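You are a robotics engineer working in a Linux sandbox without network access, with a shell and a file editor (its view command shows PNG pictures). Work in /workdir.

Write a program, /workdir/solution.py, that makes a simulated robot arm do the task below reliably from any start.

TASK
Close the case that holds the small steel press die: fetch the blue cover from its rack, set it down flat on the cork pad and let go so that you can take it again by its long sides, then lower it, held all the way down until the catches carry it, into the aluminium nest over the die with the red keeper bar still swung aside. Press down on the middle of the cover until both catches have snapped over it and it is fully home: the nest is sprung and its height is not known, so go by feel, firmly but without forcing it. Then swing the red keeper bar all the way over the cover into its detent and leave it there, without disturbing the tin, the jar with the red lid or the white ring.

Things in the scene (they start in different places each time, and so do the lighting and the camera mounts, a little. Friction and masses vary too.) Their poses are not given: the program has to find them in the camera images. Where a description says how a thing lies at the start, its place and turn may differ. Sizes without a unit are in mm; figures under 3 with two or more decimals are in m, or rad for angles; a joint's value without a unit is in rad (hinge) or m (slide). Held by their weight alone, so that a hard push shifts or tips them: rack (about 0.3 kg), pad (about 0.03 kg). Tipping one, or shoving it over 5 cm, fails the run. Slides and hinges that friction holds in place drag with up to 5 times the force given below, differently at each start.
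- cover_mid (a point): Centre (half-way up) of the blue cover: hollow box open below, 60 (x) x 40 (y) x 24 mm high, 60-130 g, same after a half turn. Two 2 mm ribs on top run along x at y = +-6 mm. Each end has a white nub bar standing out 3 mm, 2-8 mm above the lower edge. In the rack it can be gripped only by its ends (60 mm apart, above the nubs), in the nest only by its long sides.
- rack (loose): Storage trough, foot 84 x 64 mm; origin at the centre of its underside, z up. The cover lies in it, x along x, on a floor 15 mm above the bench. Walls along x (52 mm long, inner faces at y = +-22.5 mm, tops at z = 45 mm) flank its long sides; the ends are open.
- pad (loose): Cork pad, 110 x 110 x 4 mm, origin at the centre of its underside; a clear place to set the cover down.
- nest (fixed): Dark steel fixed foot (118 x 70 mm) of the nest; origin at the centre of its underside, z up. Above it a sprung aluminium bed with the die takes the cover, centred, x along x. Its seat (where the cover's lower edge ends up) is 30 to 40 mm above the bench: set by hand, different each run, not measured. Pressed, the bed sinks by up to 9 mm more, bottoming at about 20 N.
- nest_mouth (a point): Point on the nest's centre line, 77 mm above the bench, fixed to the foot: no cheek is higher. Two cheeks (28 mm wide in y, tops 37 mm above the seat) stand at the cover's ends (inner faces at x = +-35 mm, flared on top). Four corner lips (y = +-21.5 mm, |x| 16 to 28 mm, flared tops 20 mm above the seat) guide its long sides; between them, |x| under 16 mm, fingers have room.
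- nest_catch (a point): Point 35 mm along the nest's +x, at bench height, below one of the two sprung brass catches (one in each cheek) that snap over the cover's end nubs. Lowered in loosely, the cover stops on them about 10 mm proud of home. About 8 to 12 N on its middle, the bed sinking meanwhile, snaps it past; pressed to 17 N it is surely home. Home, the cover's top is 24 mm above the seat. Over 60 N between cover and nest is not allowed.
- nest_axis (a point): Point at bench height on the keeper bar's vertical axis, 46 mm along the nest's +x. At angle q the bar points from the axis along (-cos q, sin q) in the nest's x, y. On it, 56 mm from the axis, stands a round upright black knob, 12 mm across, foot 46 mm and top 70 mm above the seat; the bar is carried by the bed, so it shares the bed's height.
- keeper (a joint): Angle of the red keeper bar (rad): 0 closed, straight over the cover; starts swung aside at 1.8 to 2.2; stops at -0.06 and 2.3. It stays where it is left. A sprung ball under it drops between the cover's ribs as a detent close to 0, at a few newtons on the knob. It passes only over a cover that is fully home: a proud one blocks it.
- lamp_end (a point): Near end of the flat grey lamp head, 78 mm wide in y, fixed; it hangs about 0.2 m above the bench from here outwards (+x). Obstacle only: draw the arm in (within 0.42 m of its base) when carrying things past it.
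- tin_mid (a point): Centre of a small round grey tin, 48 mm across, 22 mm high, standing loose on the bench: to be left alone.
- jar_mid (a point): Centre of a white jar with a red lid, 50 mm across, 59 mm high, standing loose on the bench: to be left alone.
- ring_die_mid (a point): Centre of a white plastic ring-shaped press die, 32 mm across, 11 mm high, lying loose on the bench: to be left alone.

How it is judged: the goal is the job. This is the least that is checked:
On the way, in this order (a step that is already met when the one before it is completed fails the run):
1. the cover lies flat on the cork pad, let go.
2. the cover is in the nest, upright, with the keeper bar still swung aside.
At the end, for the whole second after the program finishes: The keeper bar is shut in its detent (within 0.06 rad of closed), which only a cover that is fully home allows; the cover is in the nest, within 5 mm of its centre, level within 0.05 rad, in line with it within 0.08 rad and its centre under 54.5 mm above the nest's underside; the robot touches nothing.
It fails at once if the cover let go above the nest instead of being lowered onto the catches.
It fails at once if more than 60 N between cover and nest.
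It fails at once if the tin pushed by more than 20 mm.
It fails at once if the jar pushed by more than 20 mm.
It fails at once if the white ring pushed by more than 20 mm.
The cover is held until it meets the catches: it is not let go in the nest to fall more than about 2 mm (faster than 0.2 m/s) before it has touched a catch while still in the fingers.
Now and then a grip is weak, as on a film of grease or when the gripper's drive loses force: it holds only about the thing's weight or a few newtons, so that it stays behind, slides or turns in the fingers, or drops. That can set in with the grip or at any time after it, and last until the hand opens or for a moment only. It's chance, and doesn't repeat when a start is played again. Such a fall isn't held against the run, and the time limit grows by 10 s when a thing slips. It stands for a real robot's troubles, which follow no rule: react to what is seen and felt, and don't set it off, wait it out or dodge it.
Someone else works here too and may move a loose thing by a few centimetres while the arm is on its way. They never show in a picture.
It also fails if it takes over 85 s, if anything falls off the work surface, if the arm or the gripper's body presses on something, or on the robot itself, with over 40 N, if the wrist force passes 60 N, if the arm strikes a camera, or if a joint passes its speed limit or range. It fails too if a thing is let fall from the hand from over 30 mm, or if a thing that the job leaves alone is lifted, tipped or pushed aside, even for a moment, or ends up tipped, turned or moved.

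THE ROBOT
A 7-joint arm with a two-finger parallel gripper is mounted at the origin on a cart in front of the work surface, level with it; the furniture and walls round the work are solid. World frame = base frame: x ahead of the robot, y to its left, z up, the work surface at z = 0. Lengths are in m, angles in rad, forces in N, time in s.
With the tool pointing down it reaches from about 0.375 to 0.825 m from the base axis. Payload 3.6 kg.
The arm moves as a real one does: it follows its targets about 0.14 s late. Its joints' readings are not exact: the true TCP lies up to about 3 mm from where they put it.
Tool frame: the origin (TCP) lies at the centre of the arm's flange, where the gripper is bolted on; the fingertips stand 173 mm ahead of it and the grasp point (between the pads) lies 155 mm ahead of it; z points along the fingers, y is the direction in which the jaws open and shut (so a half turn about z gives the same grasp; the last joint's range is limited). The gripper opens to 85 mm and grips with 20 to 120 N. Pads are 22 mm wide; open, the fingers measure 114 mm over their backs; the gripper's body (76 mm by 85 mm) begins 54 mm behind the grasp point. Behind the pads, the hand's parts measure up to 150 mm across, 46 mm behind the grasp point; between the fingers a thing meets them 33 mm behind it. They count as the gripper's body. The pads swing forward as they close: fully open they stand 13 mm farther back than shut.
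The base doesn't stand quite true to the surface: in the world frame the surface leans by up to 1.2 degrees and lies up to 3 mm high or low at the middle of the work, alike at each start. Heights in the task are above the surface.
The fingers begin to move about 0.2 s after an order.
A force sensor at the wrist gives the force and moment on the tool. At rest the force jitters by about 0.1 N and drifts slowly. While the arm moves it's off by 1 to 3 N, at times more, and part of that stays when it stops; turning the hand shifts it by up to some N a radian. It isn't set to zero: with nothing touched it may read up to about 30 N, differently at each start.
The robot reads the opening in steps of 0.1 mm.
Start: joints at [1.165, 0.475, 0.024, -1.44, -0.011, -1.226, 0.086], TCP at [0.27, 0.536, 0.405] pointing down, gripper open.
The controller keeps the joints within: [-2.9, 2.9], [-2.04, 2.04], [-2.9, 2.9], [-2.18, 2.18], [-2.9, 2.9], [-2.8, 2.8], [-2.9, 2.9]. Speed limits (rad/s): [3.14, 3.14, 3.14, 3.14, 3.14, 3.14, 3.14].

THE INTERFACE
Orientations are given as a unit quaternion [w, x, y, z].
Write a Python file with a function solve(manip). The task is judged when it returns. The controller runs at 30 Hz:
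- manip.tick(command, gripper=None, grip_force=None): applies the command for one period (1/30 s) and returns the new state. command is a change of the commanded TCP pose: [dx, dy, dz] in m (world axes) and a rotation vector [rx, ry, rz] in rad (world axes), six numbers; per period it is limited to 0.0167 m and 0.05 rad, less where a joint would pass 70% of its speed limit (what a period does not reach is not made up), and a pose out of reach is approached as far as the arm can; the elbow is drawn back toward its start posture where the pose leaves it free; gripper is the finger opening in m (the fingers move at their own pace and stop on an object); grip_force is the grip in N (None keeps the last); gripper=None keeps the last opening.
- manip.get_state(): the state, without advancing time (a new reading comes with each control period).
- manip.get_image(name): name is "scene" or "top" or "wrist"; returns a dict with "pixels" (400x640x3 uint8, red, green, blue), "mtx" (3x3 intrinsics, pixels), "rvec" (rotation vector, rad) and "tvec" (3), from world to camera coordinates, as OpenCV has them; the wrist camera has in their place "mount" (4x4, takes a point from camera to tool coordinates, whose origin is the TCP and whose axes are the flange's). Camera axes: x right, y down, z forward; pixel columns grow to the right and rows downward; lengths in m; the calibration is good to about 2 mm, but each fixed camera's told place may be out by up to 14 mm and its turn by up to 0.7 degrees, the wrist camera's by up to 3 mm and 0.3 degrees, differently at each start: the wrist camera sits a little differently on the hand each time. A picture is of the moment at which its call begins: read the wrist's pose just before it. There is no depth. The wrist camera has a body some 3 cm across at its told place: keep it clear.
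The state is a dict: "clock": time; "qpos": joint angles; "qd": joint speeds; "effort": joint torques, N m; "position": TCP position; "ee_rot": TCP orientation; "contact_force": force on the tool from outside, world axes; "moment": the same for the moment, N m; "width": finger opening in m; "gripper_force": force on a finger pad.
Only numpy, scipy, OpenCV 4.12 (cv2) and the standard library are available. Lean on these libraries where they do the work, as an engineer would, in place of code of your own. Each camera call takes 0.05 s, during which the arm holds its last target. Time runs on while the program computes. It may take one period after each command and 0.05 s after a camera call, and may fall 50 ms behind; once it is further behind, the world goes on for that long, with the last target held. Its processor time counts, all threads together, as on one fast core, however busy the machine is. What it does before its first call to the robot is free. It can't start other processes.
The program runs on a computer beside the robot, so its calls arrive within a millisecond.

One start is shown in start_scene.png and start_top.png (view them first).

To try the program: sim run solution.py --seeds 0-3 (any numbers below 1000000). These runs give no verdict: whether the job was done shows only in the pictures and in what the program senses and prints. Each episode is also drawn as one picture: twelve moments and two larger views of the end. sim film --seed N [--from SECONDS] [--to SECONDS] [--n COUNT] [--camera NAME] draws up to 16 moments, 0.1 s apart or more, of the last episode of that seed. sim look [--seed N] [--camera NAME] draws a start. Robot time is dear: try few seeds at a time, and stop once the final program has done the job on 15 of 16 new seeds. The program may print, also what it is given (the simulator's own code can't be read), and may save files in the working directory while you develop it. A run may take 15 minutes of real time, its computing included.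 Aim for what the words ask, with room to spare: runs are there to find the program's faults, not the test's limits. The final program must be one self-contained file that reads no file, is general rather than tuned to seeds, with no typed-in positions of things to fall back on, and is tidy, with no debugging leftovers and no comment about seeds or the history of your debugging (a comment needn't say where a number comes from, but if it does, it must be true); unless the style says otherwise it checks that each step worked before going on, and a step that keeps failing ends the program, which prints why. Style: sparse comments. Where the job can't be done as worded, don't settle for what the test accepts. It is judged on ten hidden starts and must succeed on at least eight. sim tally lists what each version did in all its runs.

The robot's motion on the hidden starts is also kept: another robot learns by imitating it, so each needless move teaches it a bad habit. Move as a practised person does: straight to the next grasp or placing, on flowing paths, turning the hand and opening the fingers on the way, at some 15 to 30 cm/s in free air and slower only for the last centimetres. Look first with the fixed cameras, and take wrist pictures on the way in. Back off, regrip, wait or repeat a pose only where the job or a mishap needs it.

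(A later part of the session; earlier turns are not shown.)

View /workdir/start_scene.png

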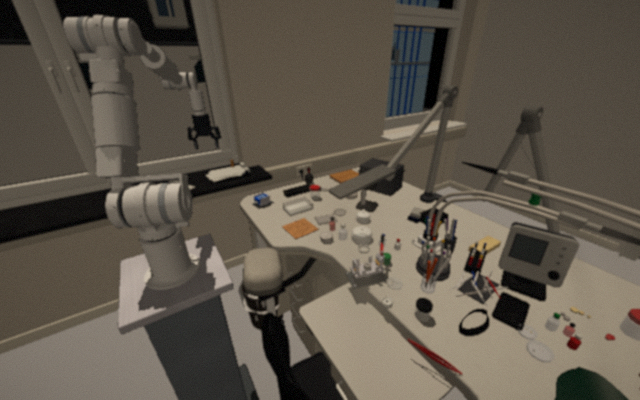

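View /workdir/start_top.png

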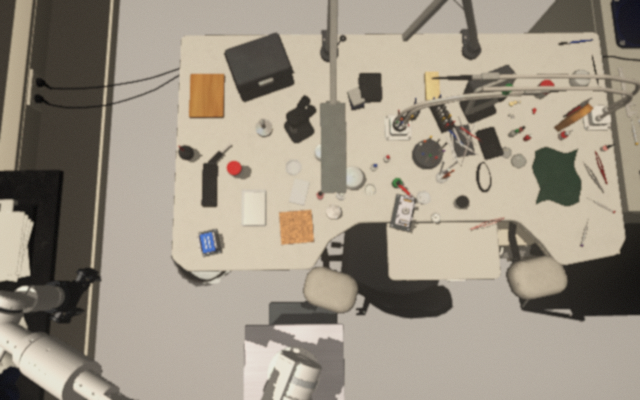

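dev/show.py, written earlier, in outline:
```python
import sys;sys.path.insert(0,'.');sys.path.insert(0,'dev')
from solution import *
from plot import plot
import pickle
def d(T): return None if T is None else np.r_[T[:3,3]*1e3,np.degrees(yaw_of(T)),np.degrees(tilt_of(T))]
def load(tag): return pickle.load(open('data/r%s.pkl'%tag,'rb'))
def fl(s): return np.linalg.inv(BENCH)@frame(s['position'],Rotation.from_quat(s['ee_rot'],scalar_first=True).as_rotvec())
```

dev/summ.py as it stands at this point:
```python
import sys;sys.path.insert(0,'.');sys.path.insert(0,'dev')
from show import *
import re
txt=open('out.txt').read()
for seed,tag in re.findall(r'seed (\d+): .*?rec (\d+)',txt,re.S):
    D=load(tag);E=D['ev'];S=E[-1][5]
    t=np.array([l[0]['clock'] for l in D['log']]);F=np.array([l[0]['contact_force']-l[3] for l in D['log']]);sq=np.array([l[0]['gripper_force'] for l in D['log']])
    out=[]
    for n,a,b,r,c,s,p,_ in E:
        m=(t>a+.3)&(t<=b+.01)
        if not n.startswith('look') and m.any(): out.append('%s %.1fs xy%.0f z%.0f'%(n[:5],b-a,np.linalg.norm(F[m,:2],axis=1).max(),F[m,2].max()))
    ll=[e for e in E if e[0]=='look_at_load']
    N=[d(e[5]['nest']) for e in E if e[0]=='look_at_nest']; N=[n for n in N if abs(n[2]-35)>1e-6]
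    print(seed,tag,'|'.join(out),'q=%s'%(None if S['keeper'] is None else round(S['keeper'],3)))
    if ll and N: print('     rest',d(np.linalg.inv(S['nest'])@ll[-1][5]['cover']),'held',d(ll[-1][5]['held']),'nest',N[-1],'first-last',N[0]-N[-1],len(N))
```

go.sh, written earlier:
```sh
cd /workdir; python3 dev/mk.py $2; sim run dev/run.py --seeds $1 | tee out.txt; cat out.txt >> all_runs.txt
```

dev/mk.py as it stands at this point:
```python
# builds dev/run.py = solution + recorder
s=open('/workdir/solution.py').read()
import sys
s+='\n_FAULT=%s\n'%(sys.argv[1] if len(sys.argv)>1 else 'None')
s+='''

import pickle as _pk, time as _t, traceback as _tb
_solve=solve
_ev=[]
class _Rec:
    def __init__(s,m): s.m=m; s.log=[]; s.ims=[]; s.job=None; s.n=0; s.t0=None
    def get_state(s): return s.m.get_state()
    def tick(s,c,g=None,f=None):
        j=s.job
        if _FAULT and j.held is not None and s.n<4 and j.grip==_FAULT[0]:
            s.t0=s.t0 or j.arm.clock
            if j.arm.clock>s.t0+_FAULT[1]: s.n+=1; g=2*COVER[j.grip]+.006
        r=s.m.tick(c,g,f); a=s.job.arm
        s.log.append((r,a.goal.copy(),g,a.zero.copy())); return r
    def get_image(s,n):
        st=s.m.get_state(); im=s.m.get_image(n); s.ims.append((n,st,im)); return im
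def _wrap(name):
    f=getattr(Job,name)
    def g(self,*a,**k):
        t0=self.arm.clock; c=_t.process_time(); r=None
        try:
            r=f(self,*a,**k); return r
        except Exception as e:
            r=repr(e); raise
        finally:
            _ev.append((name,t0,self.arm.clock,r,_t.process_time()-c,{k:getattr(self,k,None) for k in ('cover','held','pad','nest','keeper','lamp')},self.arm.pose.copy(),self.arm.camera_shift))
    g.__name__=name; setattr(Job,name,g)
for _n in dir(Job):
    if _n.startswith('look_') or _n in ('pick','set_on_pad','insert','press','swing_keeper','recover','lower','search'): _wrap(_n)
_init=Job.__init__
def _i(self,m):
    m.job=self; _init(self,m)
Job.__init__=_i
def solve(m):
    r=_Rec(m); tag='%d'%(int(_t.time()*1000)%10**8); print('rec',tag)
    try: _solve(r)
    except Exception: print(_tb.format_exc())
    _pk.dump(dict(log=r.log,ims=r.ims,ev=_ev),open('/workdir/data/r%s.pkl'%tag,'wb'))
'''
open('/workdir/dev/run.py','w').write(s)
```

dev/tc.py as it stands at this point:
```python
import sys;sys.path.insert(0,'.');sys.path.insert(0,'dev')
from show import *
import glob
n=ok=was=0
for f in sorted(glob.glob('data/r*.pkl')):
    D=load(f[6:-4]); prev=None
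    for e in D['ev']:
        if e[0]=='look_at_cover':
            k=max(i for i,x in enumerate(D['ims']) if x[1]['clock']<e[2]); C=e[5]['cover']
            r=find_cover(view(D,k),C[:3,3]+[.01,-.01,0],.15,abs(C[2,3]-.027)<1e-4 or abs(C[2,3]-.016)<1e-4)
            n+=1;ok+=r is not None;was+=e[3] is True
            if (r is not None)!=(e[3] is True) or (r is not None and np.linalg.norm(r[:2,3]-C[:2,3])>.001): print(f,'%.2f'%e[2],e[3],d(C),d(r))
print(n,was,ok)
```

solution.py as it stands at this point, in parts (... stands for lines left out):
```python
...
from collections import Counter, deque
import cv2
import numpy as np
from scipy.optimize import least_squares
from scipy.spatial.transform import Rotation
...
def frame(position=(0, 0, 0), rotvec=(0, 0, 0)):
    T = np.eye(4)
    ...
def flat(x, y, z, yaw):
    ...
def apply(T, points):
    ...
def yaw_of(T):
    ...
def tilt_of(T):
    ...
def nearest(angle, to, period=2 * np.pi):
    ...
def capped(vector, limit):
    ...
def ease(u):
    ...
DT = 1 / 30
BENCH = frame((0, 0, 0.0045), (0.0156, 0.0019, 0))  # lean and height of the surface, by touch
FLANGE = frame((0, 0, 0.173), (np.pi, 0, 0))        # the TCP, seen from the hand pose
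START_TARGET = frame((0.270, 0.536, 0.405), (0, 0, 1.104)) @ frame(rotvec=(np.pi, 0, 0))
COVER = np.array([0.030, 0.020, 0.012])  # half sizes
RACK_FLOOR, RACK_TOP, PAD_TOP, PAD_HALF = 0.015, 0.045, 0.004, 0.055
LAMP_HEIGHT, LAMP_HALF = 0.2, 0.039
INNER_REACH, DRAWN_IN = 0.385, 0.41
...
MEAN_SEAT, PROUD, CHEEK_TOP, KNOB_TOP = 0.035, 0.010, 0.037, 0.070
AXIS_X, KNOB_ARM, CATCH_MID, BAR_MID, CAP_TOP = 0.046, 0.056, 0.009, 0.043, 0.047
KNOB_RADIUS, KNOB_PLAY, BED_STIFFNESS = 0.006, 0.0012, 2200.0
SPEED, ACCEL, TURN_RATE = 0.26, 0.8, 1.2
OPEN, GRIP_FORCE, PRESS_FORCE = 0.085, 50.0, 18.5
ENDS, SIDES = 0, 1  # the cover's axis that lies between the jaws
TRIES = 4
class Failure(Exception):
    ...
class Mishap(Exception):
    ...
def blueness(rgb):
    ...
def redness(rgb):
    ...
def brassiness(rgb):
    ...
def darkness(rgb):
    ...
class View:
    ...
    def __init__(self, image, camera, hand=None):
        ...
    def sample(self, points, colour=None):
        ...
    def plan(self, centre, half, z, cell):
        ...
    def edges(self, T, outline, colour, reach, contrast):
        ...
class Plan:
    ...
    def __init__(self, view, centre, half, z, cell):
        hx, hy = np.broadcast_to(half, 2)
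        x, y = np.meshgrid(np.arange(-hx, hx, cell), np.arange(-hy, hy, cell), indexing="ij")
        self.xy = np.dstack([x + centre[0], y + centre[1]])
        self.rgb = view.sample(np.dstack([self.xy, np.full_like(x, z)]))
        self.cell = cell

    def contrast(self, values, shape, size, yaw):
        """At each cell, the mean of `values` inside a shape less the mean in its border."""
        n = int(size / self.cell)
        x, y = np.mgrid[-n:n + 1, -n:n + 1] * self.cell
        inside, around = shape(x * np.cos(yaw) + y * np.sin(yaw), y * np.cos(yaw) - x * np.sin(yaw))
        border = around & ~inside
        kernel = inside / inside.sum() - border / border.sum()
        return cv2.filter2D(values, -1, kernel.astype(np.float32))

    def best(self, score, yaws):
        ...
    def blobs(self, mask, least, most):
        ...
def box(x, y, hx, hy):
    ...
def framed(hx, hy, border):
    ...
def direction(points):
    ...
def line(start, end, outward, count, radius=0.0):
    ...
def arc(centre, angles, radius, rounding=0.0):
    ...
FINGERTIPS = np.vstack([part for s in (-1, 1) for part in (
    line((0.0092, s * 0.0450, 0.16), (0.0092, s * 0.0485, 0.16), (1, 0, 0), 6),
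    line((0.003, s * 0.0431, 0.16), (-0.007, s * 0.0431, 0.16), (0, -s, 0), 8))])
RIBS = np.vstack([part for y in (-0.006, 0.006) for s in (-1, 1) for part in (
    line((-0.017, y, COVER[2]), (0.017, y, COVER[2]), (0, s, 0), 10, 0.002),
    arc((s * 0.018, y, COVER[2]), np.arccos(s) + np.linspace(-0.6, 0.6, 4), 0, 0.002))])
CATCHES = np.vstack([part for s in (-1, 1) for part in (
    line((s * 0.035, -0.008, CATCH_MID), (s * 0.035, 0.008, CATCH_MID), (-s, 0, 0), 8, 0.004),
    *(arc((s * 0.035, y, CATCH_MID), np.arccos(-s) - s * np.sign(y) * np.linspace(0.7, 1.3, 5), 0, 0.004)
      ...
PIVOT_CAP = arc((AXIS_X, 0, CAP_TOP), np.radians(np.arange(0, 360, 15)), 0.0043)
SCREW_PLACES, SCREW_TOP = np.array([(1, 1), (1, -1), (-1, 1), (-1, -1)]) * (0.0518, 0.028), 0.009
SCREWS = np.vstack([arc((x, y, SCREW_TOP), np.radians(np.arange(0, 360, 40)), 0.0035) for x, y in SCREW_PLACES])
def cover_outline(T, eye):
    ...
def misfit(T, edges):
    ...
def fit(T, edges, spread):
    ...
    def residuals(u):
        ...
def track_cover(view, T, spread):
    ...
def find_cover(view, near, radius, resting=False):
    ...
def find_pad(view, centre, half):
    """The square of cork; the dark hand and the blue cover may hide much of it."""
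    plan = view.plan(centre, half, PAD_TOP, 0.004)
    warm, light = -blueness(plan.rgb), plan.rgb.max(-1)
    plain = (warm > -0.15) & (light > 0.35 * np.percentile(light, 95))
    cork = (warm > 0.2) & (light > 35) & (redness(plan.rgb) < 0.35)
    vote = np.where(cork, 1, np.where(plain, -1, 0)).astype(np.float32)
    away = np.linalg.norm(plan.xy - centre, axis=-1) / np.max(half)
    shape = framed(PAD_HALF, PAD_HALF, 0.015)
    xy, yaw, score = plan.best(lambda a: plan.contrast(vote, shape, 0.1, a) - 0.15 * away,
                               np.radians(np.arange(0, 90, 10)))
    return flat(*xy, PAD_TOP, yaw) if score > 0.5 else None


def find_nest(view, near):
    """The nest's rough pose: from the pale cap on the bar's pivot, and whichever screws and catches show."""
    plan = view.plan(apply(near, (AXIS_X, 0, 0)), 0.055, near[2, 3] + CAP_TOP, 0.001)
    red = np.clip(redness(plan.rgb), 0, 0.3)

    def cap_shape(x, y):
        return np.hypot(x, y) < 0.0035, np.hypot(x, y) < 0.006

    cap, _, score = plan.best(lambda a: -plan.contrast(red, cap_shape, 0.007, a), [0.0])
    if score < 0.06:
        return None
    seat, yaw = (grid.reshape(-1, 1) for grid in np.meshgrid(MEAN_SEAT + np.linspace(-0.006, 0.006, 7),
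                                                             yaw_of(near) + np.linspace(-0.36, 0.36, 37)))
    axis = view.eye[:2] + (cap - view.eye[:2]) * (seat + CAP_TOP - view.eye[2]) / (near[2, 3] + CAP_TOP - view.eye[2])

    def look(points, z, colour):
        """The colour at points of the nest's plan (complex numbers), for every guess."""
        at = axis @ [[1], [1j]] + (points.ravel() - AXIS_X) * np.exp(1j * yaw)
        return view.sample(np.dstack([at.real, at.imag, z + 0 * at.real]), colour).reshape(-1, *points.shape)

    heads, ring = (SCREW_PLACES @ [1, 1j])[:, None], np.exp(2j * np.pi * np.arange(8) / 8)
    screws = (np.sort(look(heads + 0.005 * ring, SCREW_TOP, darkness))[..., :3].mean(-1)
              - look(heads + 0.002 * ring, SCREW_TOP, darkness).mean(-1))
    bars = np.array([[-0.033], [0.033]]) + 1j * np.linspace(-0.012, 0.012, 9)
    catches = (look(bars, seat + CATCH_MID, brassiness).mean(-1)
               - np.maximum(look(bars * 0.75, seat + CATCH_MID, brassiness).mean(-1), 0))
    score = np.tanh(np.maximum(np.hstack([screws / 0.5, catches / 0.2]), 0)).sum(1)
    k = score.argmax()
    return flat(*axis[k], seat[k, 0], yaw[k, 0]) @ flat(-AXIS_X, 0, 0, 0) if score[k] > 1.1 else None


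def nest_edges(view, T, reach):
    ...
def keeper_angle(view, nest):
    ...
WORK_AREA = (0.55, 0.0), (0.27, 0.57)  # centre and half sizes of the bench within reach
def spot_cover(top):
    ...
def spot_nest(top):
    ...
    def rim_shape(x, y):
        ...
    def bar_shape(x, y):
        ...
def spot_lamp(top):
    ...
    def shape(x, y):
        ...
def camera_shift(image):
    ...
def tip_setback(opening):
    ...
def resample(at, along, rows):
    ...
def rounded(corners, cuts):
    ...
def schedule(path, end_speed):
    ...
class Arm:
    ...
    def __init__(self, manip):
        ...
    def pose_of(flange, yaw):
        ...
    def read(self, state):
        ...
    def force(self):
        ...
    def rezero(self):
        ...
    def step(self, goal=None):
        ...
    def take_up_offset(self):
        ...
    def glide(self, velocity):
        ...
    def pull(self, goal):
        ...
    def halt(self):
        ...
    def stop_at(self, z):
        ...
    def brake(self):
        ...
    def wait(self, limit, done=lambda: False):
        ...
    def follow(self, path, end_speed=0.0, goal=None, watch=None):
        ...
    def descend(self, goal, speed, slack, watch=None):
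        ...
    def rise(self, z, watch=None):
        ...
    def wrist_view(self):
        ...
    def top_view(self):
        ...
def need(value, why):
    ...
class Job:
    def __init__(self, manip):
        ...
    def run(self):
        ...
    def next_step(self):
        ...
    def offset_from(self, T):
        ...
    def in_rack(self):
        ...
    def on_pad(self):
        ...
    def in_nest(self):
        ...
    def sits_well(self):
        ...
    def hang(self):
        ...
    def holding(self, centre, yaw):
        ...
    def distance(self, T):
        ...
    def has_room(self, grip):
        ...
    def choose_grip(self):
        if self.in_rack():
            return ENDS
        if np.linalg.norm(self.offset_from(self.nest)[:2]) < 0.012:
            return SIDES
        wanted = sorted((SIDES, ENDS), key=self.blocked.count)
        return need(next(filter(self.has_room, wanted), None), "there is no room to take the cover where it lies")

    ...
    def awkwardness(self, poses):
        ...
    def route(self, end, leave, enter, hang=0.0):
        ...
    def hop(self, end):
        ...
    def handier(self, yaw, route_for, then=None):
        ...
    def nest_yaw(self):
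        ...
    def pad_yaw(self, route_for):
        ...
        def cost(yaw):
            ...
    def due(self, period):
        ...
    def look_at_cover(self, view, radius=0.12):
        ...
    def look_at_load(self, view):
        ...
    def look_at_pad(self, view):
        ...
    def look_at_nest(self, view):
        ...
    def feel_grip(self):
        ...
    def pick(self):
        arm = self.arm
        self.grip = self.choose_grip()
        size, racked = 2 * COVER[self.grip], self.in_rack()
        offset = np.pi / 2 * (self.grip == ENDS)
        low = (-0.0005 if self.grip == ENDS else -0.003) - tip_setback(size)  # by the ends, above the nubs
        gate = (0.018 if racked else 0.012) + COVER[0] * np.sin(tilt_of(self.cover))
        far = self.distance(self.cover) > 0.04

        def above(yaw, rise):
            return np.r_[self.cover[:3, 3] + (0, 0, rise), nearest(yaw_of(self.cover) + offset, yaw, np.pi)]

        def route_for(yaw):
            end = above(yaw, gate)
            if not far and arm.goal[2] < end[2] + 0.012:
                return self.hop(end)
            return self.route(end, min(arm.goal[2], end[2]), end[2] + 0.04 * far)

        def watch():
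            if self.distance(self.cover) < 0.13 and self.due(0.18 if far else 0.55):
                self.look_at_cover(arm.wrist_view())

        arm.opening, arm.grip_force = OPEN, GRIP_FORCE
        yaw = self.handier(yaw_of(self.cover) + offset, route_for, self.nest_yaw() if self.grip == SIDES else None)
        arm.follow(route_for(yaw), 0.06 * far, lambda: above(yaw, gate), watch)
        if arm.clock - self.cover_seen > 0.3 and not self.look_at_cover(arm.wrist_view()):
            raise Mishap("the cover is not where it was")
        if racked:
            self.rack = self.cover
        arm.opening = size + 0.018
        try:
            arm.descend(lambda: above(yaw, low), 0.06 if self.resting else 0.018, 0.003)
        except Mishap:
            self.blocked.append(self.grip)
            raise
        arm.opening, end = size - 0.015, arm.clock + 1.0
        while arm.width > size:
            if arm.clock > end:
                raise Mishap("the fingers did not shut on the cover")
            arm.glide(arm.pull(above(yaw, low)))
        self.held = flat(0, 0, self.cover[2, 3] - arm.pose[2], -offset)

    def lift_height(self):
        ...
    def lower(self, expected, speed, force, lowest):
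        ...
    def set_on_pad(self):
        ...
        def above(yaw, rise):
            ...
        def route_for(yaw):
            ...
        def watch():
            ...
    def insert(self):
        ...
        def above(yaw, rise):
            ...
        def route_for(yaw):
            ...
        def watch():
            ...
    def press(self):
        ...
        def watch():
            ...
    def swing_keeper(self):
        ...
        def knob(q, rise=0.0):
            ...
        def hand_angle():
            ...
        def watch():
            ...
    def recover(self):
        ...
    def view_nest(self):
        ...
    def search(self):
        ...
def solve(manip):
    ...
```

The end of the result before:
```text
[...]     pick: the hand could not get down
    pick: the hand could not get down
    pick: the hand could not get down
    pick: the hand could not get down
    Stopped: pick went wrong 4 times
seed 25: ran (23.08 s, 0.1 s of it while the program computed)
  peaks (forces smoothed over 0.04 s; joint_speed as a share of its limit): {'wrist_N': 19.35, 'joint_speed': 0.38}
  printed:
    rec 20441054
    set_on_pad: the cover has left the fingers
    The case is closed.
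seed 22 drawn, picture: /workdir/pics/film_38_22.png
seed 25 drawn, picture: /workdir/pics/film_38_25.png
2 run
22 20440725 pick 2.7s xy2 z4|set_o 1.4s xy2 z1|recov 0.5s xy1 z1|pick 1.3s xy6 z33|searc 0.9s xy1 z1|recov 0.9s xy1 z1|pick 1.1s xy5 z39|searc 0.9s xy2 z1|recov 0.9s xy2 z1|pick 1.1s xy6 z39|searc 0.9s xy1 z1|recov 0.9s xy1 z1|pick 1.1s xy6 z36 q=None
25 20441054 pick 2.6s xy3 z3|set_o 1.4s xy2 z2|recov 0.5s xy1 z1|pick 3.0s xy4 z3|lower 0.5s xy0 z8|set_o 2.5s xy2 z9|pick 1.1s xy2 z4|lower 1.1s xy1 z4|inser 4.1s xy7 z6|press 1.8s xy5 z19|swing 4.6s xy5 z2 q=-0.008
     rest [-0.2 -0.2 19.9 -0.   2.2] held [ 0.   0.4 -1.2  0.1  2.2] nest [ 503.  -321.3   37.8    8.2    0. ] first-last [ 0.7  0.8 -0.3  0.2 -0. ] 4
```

```bash
cd /workdir; python3 dev/show.py 20440725 4 9 | cut -c1-170; cp pics/w.png pics/w6.png; python3 dev/show.py 20441054 4 16 | cut -c1-170; python3 - <<'E'
import sys;sys.path.insert(0,'.');sys.path.insert(0,'dev')
from show import *
D=load('20314357');k=[i for i,x in enumerate(D['ims']) if abs(x[1]['clock']-9.08)<.02][0];v=view(D,k)
p=v.plan(D['ev'][0][5]['pad'][:2,3],.14,.004,.004);w=-blueness(p.rgb)
x=p.rgb.astype(np.uint8);y=x.copy();y[(w>.2)&(p.rgb.max(-1)>35)]=(255,0,0)
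cv2.imwrite('pics/z.png',cv2.resize(np.hstack([x,y]),None,fx=6,fy=6,interpolation=0)[...,::-1])
E
```

View /workdir/pics/w6.png

View /workdir/pics/p.png

View /workdir/pics/z.png

```text
shift [ 0.9 -1.4 -1.4] lamp [ 544. -136.]
 2.98  4.42 set_on_pad     Mishap('the cover slipped out of the fingers') 105ms cover [408.5  82.6 132.8   4.9   1.1] hand [408.5  73.9 127.7  93.9] 
 4.91  4.91 look_at_cover  True 15ms cover [428.   89.5  11.6  -5.7   1.3] hand [404.5  17.7 129.4  91. ] 
 4.66  4.91 search         None 30ms cover [428.   89.5  11.6  -5.7   1.3] hand [404.5  17.7 129.4  91. ] 
 4.42  4.91 recover        None 39ms cover [428.   89.5  11.6  -5.7   1.3] hand [404.5  17.7 129.4  91. ] 
 5.16  5.16 look_at_cover  True 20ms cover [428.   89.6  11.9  -5.7   1.2] hand [404.   19.2 129.3  90.1] 
 5.41  5.41 look_at_cover  True 14ms cover [428.2  89.3  11.5  -5.6   0.4] hand [417.8  59.  116.1  88.6] 
 5.66  5.66 look_at_cover  True 12ms cover [428.5  88.9  11.6  -5.6   0.3] hand [429.3  87.1  81.9  85.8] 
 5.91  5.91 look_at_cover  True 18ms cover [428.6  88.7  11.7  -5.7   0.3] hand [430.2  91.3  43.   84.5] 
 4.91  6.21 pick           Mishap('the hand could not get down') 165ms cover [428.6  88.7  11.7  -5.7   0.3] hand [431.5  89.   24.1  84.9] 
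 7.12  7.12 look_at_cover  True 22ms cover [428.7  89.   11.2  -5.5   0.9] hand [430.1  89.4 124.   84.3] 
 6.21  7.12 search         None 73ms cover [428.7  89.   11.2  -5.5   0.9] hand [430.1  89.4 124.   84.3] 
 6.21  7.12 recover        None 73ms cover [428.7  89.   11.2  -5.5   0.9] hand [430.1  89.4 124.   84.3] 
 7.74  7.74 look_at_cover  True 12ms cover [428.6  88.7  11.4  -5.5   0.1] hand [430.6  89.6  65.8  84.6] 
 7.12  8.24 pick           Mishap('the hand could not get down') 79ms cover [428.6  88.7  11.4  -5.5   0.1] hand [431.7  88.   23.7  85. ] 
shift [ 1.5  0.8 -0.4] lamp [ 536. -132.]
 4.27  4.27 look_at_load   Mishap('the cover has left the fingers') 9ms held None hand [423.1 104.6  68.7  99.5] 
 2.83  4.27 set_on_pad     Mishap('the cover has left the fingers') 107ms cover [424.3 126.6  28.1   8.5   0.6] hand [423.1 104.6  68.7  99.5] 
 4.75  4.75 look_at_cover  True 17ms cover [416.4 128.2  12.7   9.3   1. ] hand [418.8  64.5  67.8 100.2] 
 4.47  4.75 search         None 32ms cover [416.4 128.2  12.7   9.3   1. ] hand [418.8  64.5  67.8 100.2] 
 4.27  4.75 recover        None 41ms cover [416.4 128.2  12.7   9.3   1. ] hand [418.8  64.5  67.8 100.2] 
 5.00  5.00 look_at_cover  True 27ms cover [416.5 128.1  12.5   9.1   0.6] hand [417.1  70.3  68.1  98.3] 
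 5.25  5.25 look_at_cover  True 18ms cover [417.1 128.1  11.9   9.2   0.6] hand [416.5  87.3  71.1  86.1] 
 5.50  5.50 look_at_cover  True 18ms cover [417.4 128.   11.8   9.1   0.7] hand [416.  101.4  71.9  70.9] 
 5.75  5.75 look_at_cover  True 21ms cover [417.9 128.   11.8   9.1   0.7] hand [415.8 112.9  71.7  55.2] 
 6.00  6.00 look_at_cover  True 19ms cover [418.1 127.7  11.2   9.1   0.9] hand [415.7 124.2  69.5  39.4] 
 6.25  6.25 look_at_cover  True 16ms cover [418.  127.3  10.6   8.9   1.3] hand [415.3 128.5  57.6  23.3] 
 6.50  6.50 look_at_cover  True 14ms cover [418.6 127.3  11.8   9.1   0.3] hand [418.3 129.8  33.8  10.7] 
 4.75  7.73 pick           None 320ms cover [418.6 127.3  11.8   9.1   0.3] hand [418.4 127.3   6.5   9.1] 
 8.15  8.15 look_at_load   None 8ms held [-0.   0.1  5.2  0.3  0.6] hand [415.5 121.1  35.5   9.3] 
 8.47  8.47 look_at_load   None 8ms held [0.  0.  5.3 0.3 0.5] hand [418.1  65.9  65.3  10.9] 
 8.47  8.47 look_at_pad    True 7ms pad [428. -18.   4.  30.   0.] hand [418.1  65.9  65.3  10.9] 
 8.78  8.78 look_at_load   None 9ms held [0.1 0.1 5.3 0.3 0.5] hand [419.5   8.5  63.5  11.8] 
 8.78  8.78 look_at_pad    True 11ms pad [432. -14.   4.  30.   0.] hand [419.5   8.5  63.5  11.8] 
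 9.10  9.10 look_at_load   None 4ms held [0.1 0.1 5.3 0.3 0.6] hand [428.  -18.4  40.   11.8] 
 9.10  9.10 look_at_pad    True 12ms pad [432. -14.   4.  30.   0.] hand [428.  -18.4  40.   11.8] 
 9.43  9.93 lower          None 22ms cover [432.1 -14.3  16.1  12.3   0.6] hand [432.1 -14.4  10.7  12. ] 
10.22 10.22 look_at_cover  True 16ms cover [432.1 -14.4  16.   12.2   0. ] hand [432.1 -14.5  10.6  12. ] 
10.22 10.22 look_at_pad    True 11ms pad [428. -18.   4.  30.   0.] hand [432.1 -14.5  10.6  12. ] 
 7.73 10.22 set_on_pad     None 236ms cover [432.1 -14.4  16.   12.2   0. ] hand [432.1 -14.5  10.6  12. ] 
10.60 10.60 look_at_cover  True 18ms cover [432.2 -14.2  16.   12.3   0. ] hand [429.7 -14.7  24.   12. ] 
10.22 11.27 pick           None 78ms cover [432.2 -14.2  16.   12.3   0. ] hand [432.7 -14.5  11.4  12.2] 
11.68 11.68 look_at_load   None 7ms held [-0.3  0.3  4.8  0.2  0.9] hand [428.  -18.3  40.3  12.2] 
12.60 12.60 look_at_load   None 9ms held [-1.8  0.8  0.6  0.3  3.2] hand [ 393.9 -204.3  125.3   11.7] 
12.60 12.60 look_at_nest   None 19ms nest [ 503.7 -320.5   37.5    8.4    0. ] hand [ 393.9 -204.3  125.3   11.7] None
12.92 12.92 look_at_load   None 14ms held [-1.8  0.5 -1.  -0.8  3.7] hand [ 442.2 -264.6  132.7    9.5] 
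12.92 12.92 look_at_nest   None 28ms nest [ 503.3 -321.2   37.4    8.5    0. ] hand [ 442.2 -264.6  132.7    9.5] 1.8795766127904439
13.23 13.23 look_at_load   None 8ms held [-0.1  0.4 -1.5  0.1  2.4] hand [ 485.9 -303.5  127.6    9.1] 
13.23 13.23 look_at_nest   None 20ms nest [ 503.1 -321.2   37.6    8.4    0. ] hand [ 485.9 -303.5  127.6    9.1] 1.8685996574803436
13.55 13.55 look_at_load   None 9ms held [-0.   0.3 -1.5  0.2  2.4] hand [ 502.3 -322.3  101.3    8.6] 
13.55 13.55 look_at_nest   None 23ms nest [ 503.  -321.3   37.8    8.2    0. ] hand [ 502.3 -322.3  101.3    8.6] 1.8688983406795074
13.98 15.08 lower          None 60ms cover [ 502.7 -321.6   57.7    8.2    2.4] hand [ 502.8 -321.9   58.9    8.1] 
15.13 15.13 look_at_load   None 12ms held [ 0.   0.4 -1.2  0.1  2.2] hand [ 502.8 -321.9   58.5    8.1] 
11.27 15.40 insert         None 404ms cover [ 502.8 -321.5   57.6    8.2    2.2] hand [ 502.1 -321.6   56.8    8.1]
```

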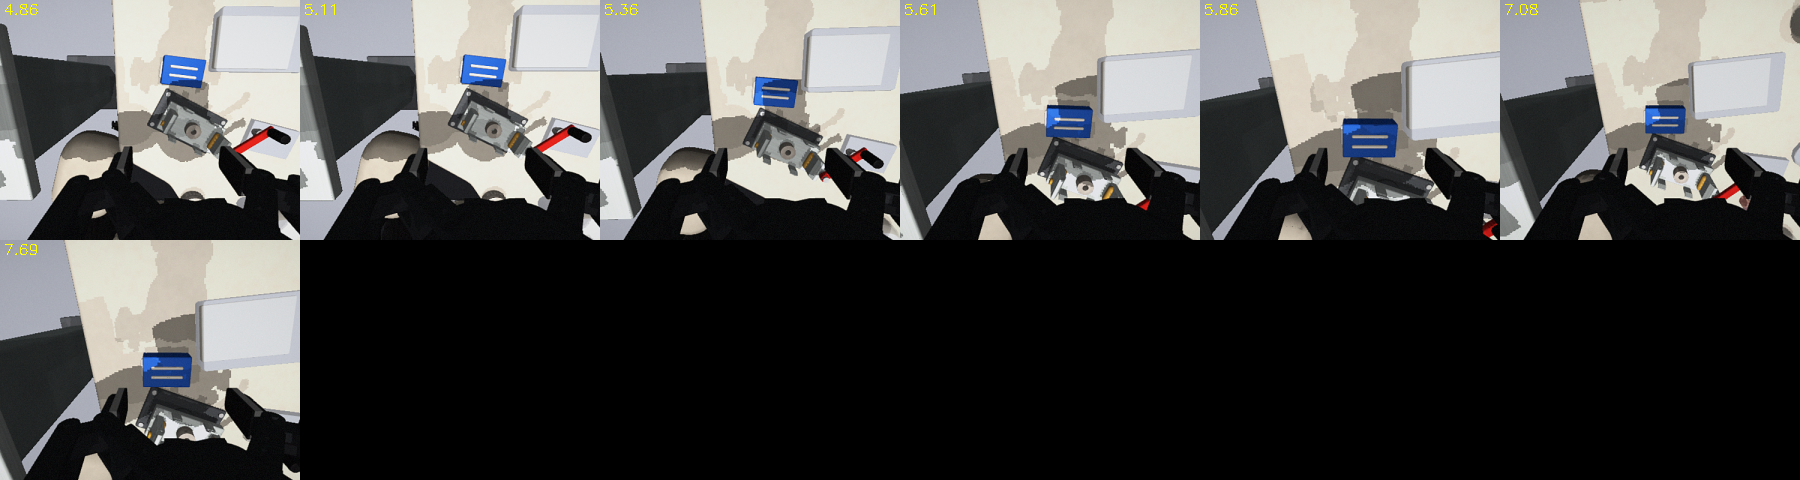

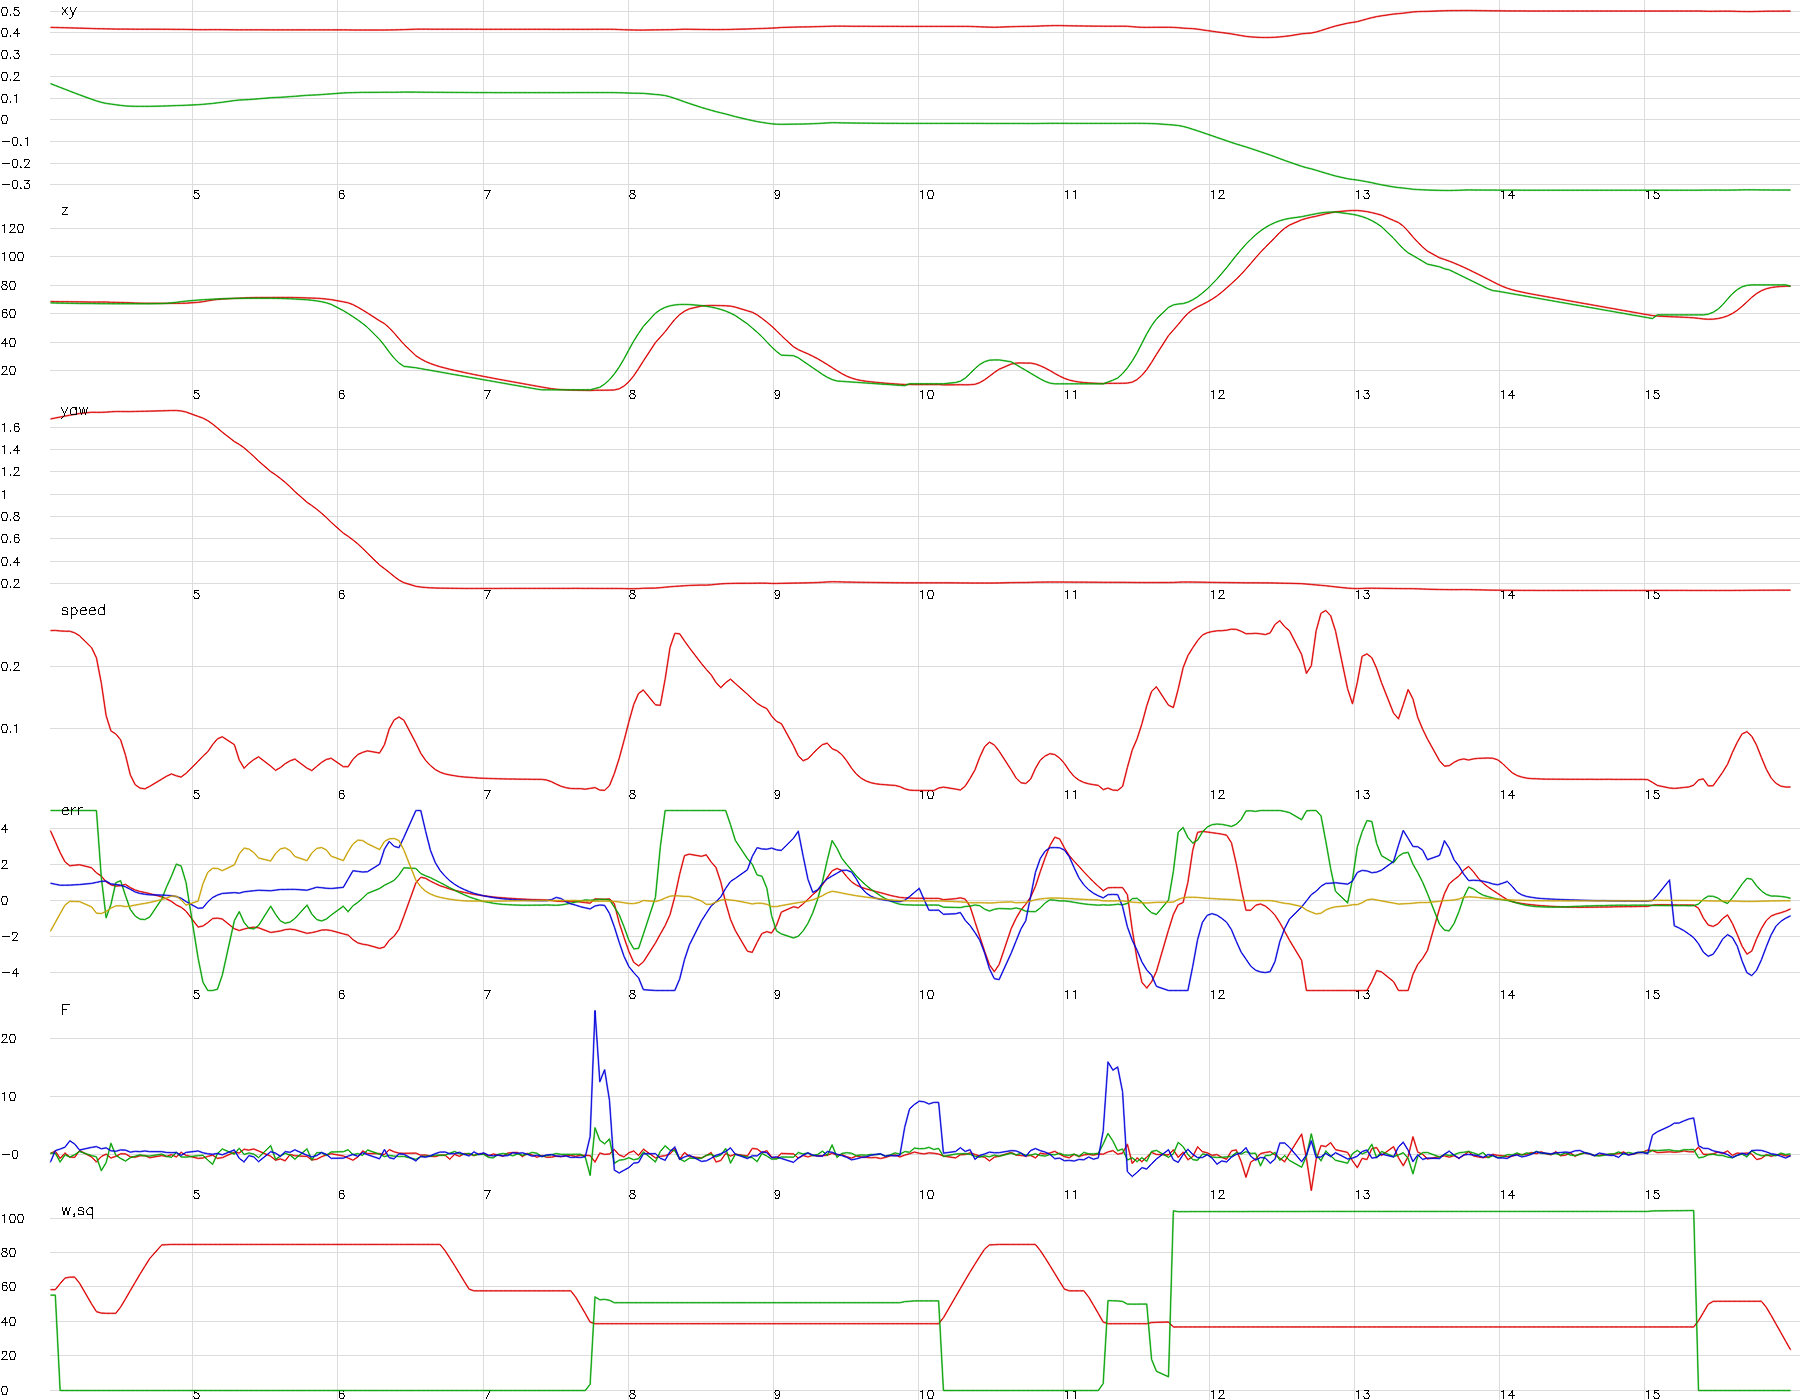

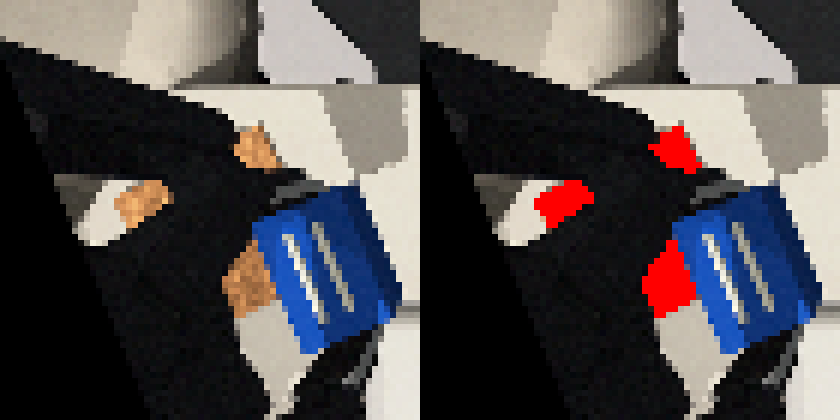

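```bash
cd /workdir; python3 - <<'E'
s=open('solution.py').read()
def rep(a,b,n=1):
    global s
    assert s.count(a)>=1,a
    s=s.replace(a,b)
def between(a,b,new):
    global s
    i=s.index(a);j=s.index(b,i); s=s[:i]+new+s[j:]
between("    def contrast(self","    def best(",'''    def kernels(self, shape, size, yaw):
        """Averaging kernels for the inside of a turned shape and for its border."""
        n = int(size / self.cell)
        x, y = np.mgrid[-n:n + 1, -n:n + 1] * self.cell
        inside, around = shape(x * np.cos(yaw) + y * np.sin(yaw), y * np.cos(yaw) - x * np.sin(yaw))
        return [(part / part.sum()).astype(np.float32) for part in (inside, around & ~inside)]

    def contrast(self, values, shape, size, yaw):
        inside, border = self.kernels(shape, size, yaw)
        return cv2.filter2D(values, -1, inside - border)

''')
between("    vote = np.where(cork","def find_nest",'''    vote = np.where(cork, 1, np.where(plain, -1, 0)).astype(np.float32)
    away = np.linalg.norm(plan.xy - centre, axis=-1) / np.max(half)

    def score_at(yaw):
        inside, border = plan.kernels(framed(PAD_HALF, PAD_HALF, 0.015), 0.1, yaw)
        return cv2.filter2D(vote, -1, inside) - cv2.filter2D(np.maximum(vote, 0), -1, border) - 0.05 * away

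    xy, yaw, score = plan.best(score_at, np.radians(np.arange(0, 90, 10)))
    return flat(*xy, PAD_TOP, yaw) if score > 0.1 else None


''')
rep('''        wanted = sorted((SIDES, ENDS), key=self.blocked.count)
        return need(next(filter(self.has_room, wanted), None), "there is no room to take the cover where it lies")''','''        grips = [grip for grip in (SIDES, ENDS) if self.blocked.count(grip) < 2 and self.has_room(grip)]
        return need(min(grips, key=self.blocked.count, default=None), "no room to take the cover where it lies")''')
rep("gate = (0.018 if racked else 0.012) + COVER[0] * np.sin(tilt_of(self.cover))","gate = 0.018 if racked else 0.012 if self.resting else 0.035")
rep("        self.held = flat(0, 0, self.cover[2, 3] - arm.pose[2], -offset)\n","        self.held, self.blocked = flat(0, 0, self.cover[2, 3] - arm.pose[2], -offset), []\n")
open('solution.py','w').write(s)
m=open('dev/mk.py').read()
m=m.replace("_init=Job.__init__","""if _FAULT and _FAULT[0]==9:
    _ln=Job.look_at_nest; _rc=Job.recover
    def _l(self,v):
        if getattr(self,'_true',None) is not None: self.nest=self._true; self._true=None
        _ln(self,v)
        if self.nest_sights and not getattr(self,'_off',0): self._true=self.nest; self.nest=self.nest@flat(*_FAULT[1])
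    def recover(self):
        self._off=1; _rc(self)
    Job.look_at_nest=_l; Job.recover=recover
_init=Job.__init__""")
open('dev/mk.py','w').write(m)
E
cat > dev/tp.py <<'E'
import sys;sys.path.insert(0,'.');sys.path.insert(0,'dev')
from show import *
import glob
for f in sorted(glob.glob('data/r*.pkl')):
    D=load(f[6:-4]); P0=D['ev'][0][5]['pad']; out=[]
    im=[x for x in D['ims'] if x[0]=='top'][0][2];t=View(im,np.linalg.inv(frame(im['tvec'],im['rvec'])@BENCH))
    out.append(np.linalg.norm(d(find_pad(t,*WORK_AREA))[:2]-d(P0)[:2]).round())
    for e in D['ev']:
        if e[0]=='look_at_pad':
            k=max(i for i,x in enumerate(D['ims']) if x[1]['clock']<e[2]); r=find_pad(view(D,k),P0[:2,3],.14)
            out.append(None if r is None else (d(r)-d(P0))[:2].round().astype(int).tolist())
    print(f[6:-4],*out)
E
python3 dev/tp.py; bash dev/go.sh 26 "(9,(0,.003,0,0))" ; python3 dev/summ.py;  bash dev/go.sh 27 "(9,(.003,-.006,0,0))" ; python3 dev/summ.py; python3 dev/show.py $(grep -o 'rec [0-9]*' out.txt | cut -c5-) 9 30 >/dev/null
```

View /workdir/pics/p.png

```text
19181960 0.0
19234257 0.0 [0, 0] None
19447353 0.0 [8, -16] [8, -16] [8, -16] [8, -16]
19447484 4.0 [8, -12] [8, -12] [8, -12] [8, -12]
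19447528 0.0 [8, -8] [12, -8] [12, -4] [12, -4]
19447845 4.0 [-12, 28] [-12, 32] [-12, 32] [-12, 32]
19618360 4.0 [12, 32] None [12, 16] [12, 16]
19618564 0.0 [4, 0] [4, 0] [4, 0]
19618662 0.0 [-4, 4] [-4, 0] [-4, 0] [-4, 0]
19618810 0.0 [0, 4] [0, 4] [0, 8] [0, 4]
19662720 0.0 None [-12, -60] [-20, -28] [-20, -24]
19666028 0.0 [12, -16] [0, -8] [0, -8]
19838892 4.0 [16, 40] None [12, 16] [8, 12] [8, 12]
19839199 4.0 [8, -12] [8, -12] [8, -12] [8, -12]
19839444 0.0 [0, 4] [0, 4] [0, 4] [0, 4]
19839637 0.0 [20, 0] [-16, -56] [20, 4] [20, 4]
19903241 0.0 [0, -8] [-12, -56] [0, -12] [0, -12]
19910025 0.0 None [12, -52] None [-4, -40]
19916302 0.0 [4, -12] [4, -12] [4, -12] [4, -12]
19945954 0.0 [0, -8] [0, -8] [0, -8] [0, -12]
20087998 0.0 [12, -8] [12, -8] [16, -8] [16, -8]
20088495 0.0 [-8, -12] [-8, -12] [-8, -12] [-8, -12]
20088522 4.0 [32, 0] [28, 8] [28, 8] [28, 8] [28, 8]
20088636 0.0 [24, 8] [28, 8] [28, 8] [28, 8]
20314357 0.0 [12, 8] [24, -16] None None None
20314586 0.0
20314841 0.0
20314863 0.0
20440725 0.0
20441054 0.0 [16, 4] [16, 4] [16, 4] [16, 4]
seed 26: ran (24.4 s, 0.2 s of it while the program computed)
  peaks (forces smoothed over 0.04 s; joint_speed as a share of its limit): {'wrist_N': 20.41, 'joint_speed': 0.4}
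  printed:
    rec 20603007
    insert: the nest was not recognised
    The case is closed.
seed 26 drawn, picture: /workdir/pics/film_39_26.png
1 run
26 20603007 pick 3.7s xy7 z14|lower 0.5s xy1 z6|set_o 3.1s xy5 z10|pick 2.2s xy2 z2|inser 3.2s xy7 z2|recov 1.2s xy2 z1|lower 1.1s xy1 z5|inser 3.0s xy2 z5|press 1.8s xy6 z19|swing 4.7s xy6 z3 q=0.003
     rest [-0.5  0.3 20.2 -0.   0.5] held [-0.   0.1  6.9  0.3  0.5] nest [ 504.8 -376.4   35.8  -14.8    0. ] first-last [-0.3  0.2  1.   0.1 -0. ] 5
seed 27: ran (26.72 s, 0.1 s of it while the program computed)
  peaks (forces smoothed over 0.04 s; joint_speed as a share of its limit): {'wrist_N': 19.2, 'joint_speed': 0.34}; upsets: ['pad was moved 32 mm at 1.8 s']
  printed:
    rec 20674073
    insert: the cover stuck above the catches
    The case is closed.
seed 27 drawn, picture: /workdir/pics/film_40_27.png
1 run
27 20674073 pick 5.2s xy2 z3|lower 0.5s xy2 z9|set_o 3.8s xy3 z10|pick 2.2s xy1 z2|lower 0.8s xy1 z5|inser 3.3s xy3 z5|recov 1.4s xy3 z1|lower 1.1s xy2 z6|inser 2.9s xy4 z6|press 1.8s xy6 z19|swing 4.6s xy8 z4 q=-0.008
     rest [-0.4 -0.9 19.9  0.1  0.4] held [-1.2  0.2 11.   0.1  0.6] nest [415.9 291.8  41.4 -21.    0. ] first-last [-1.3 -1.4  0.2  0.1 -0. ] 9
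```

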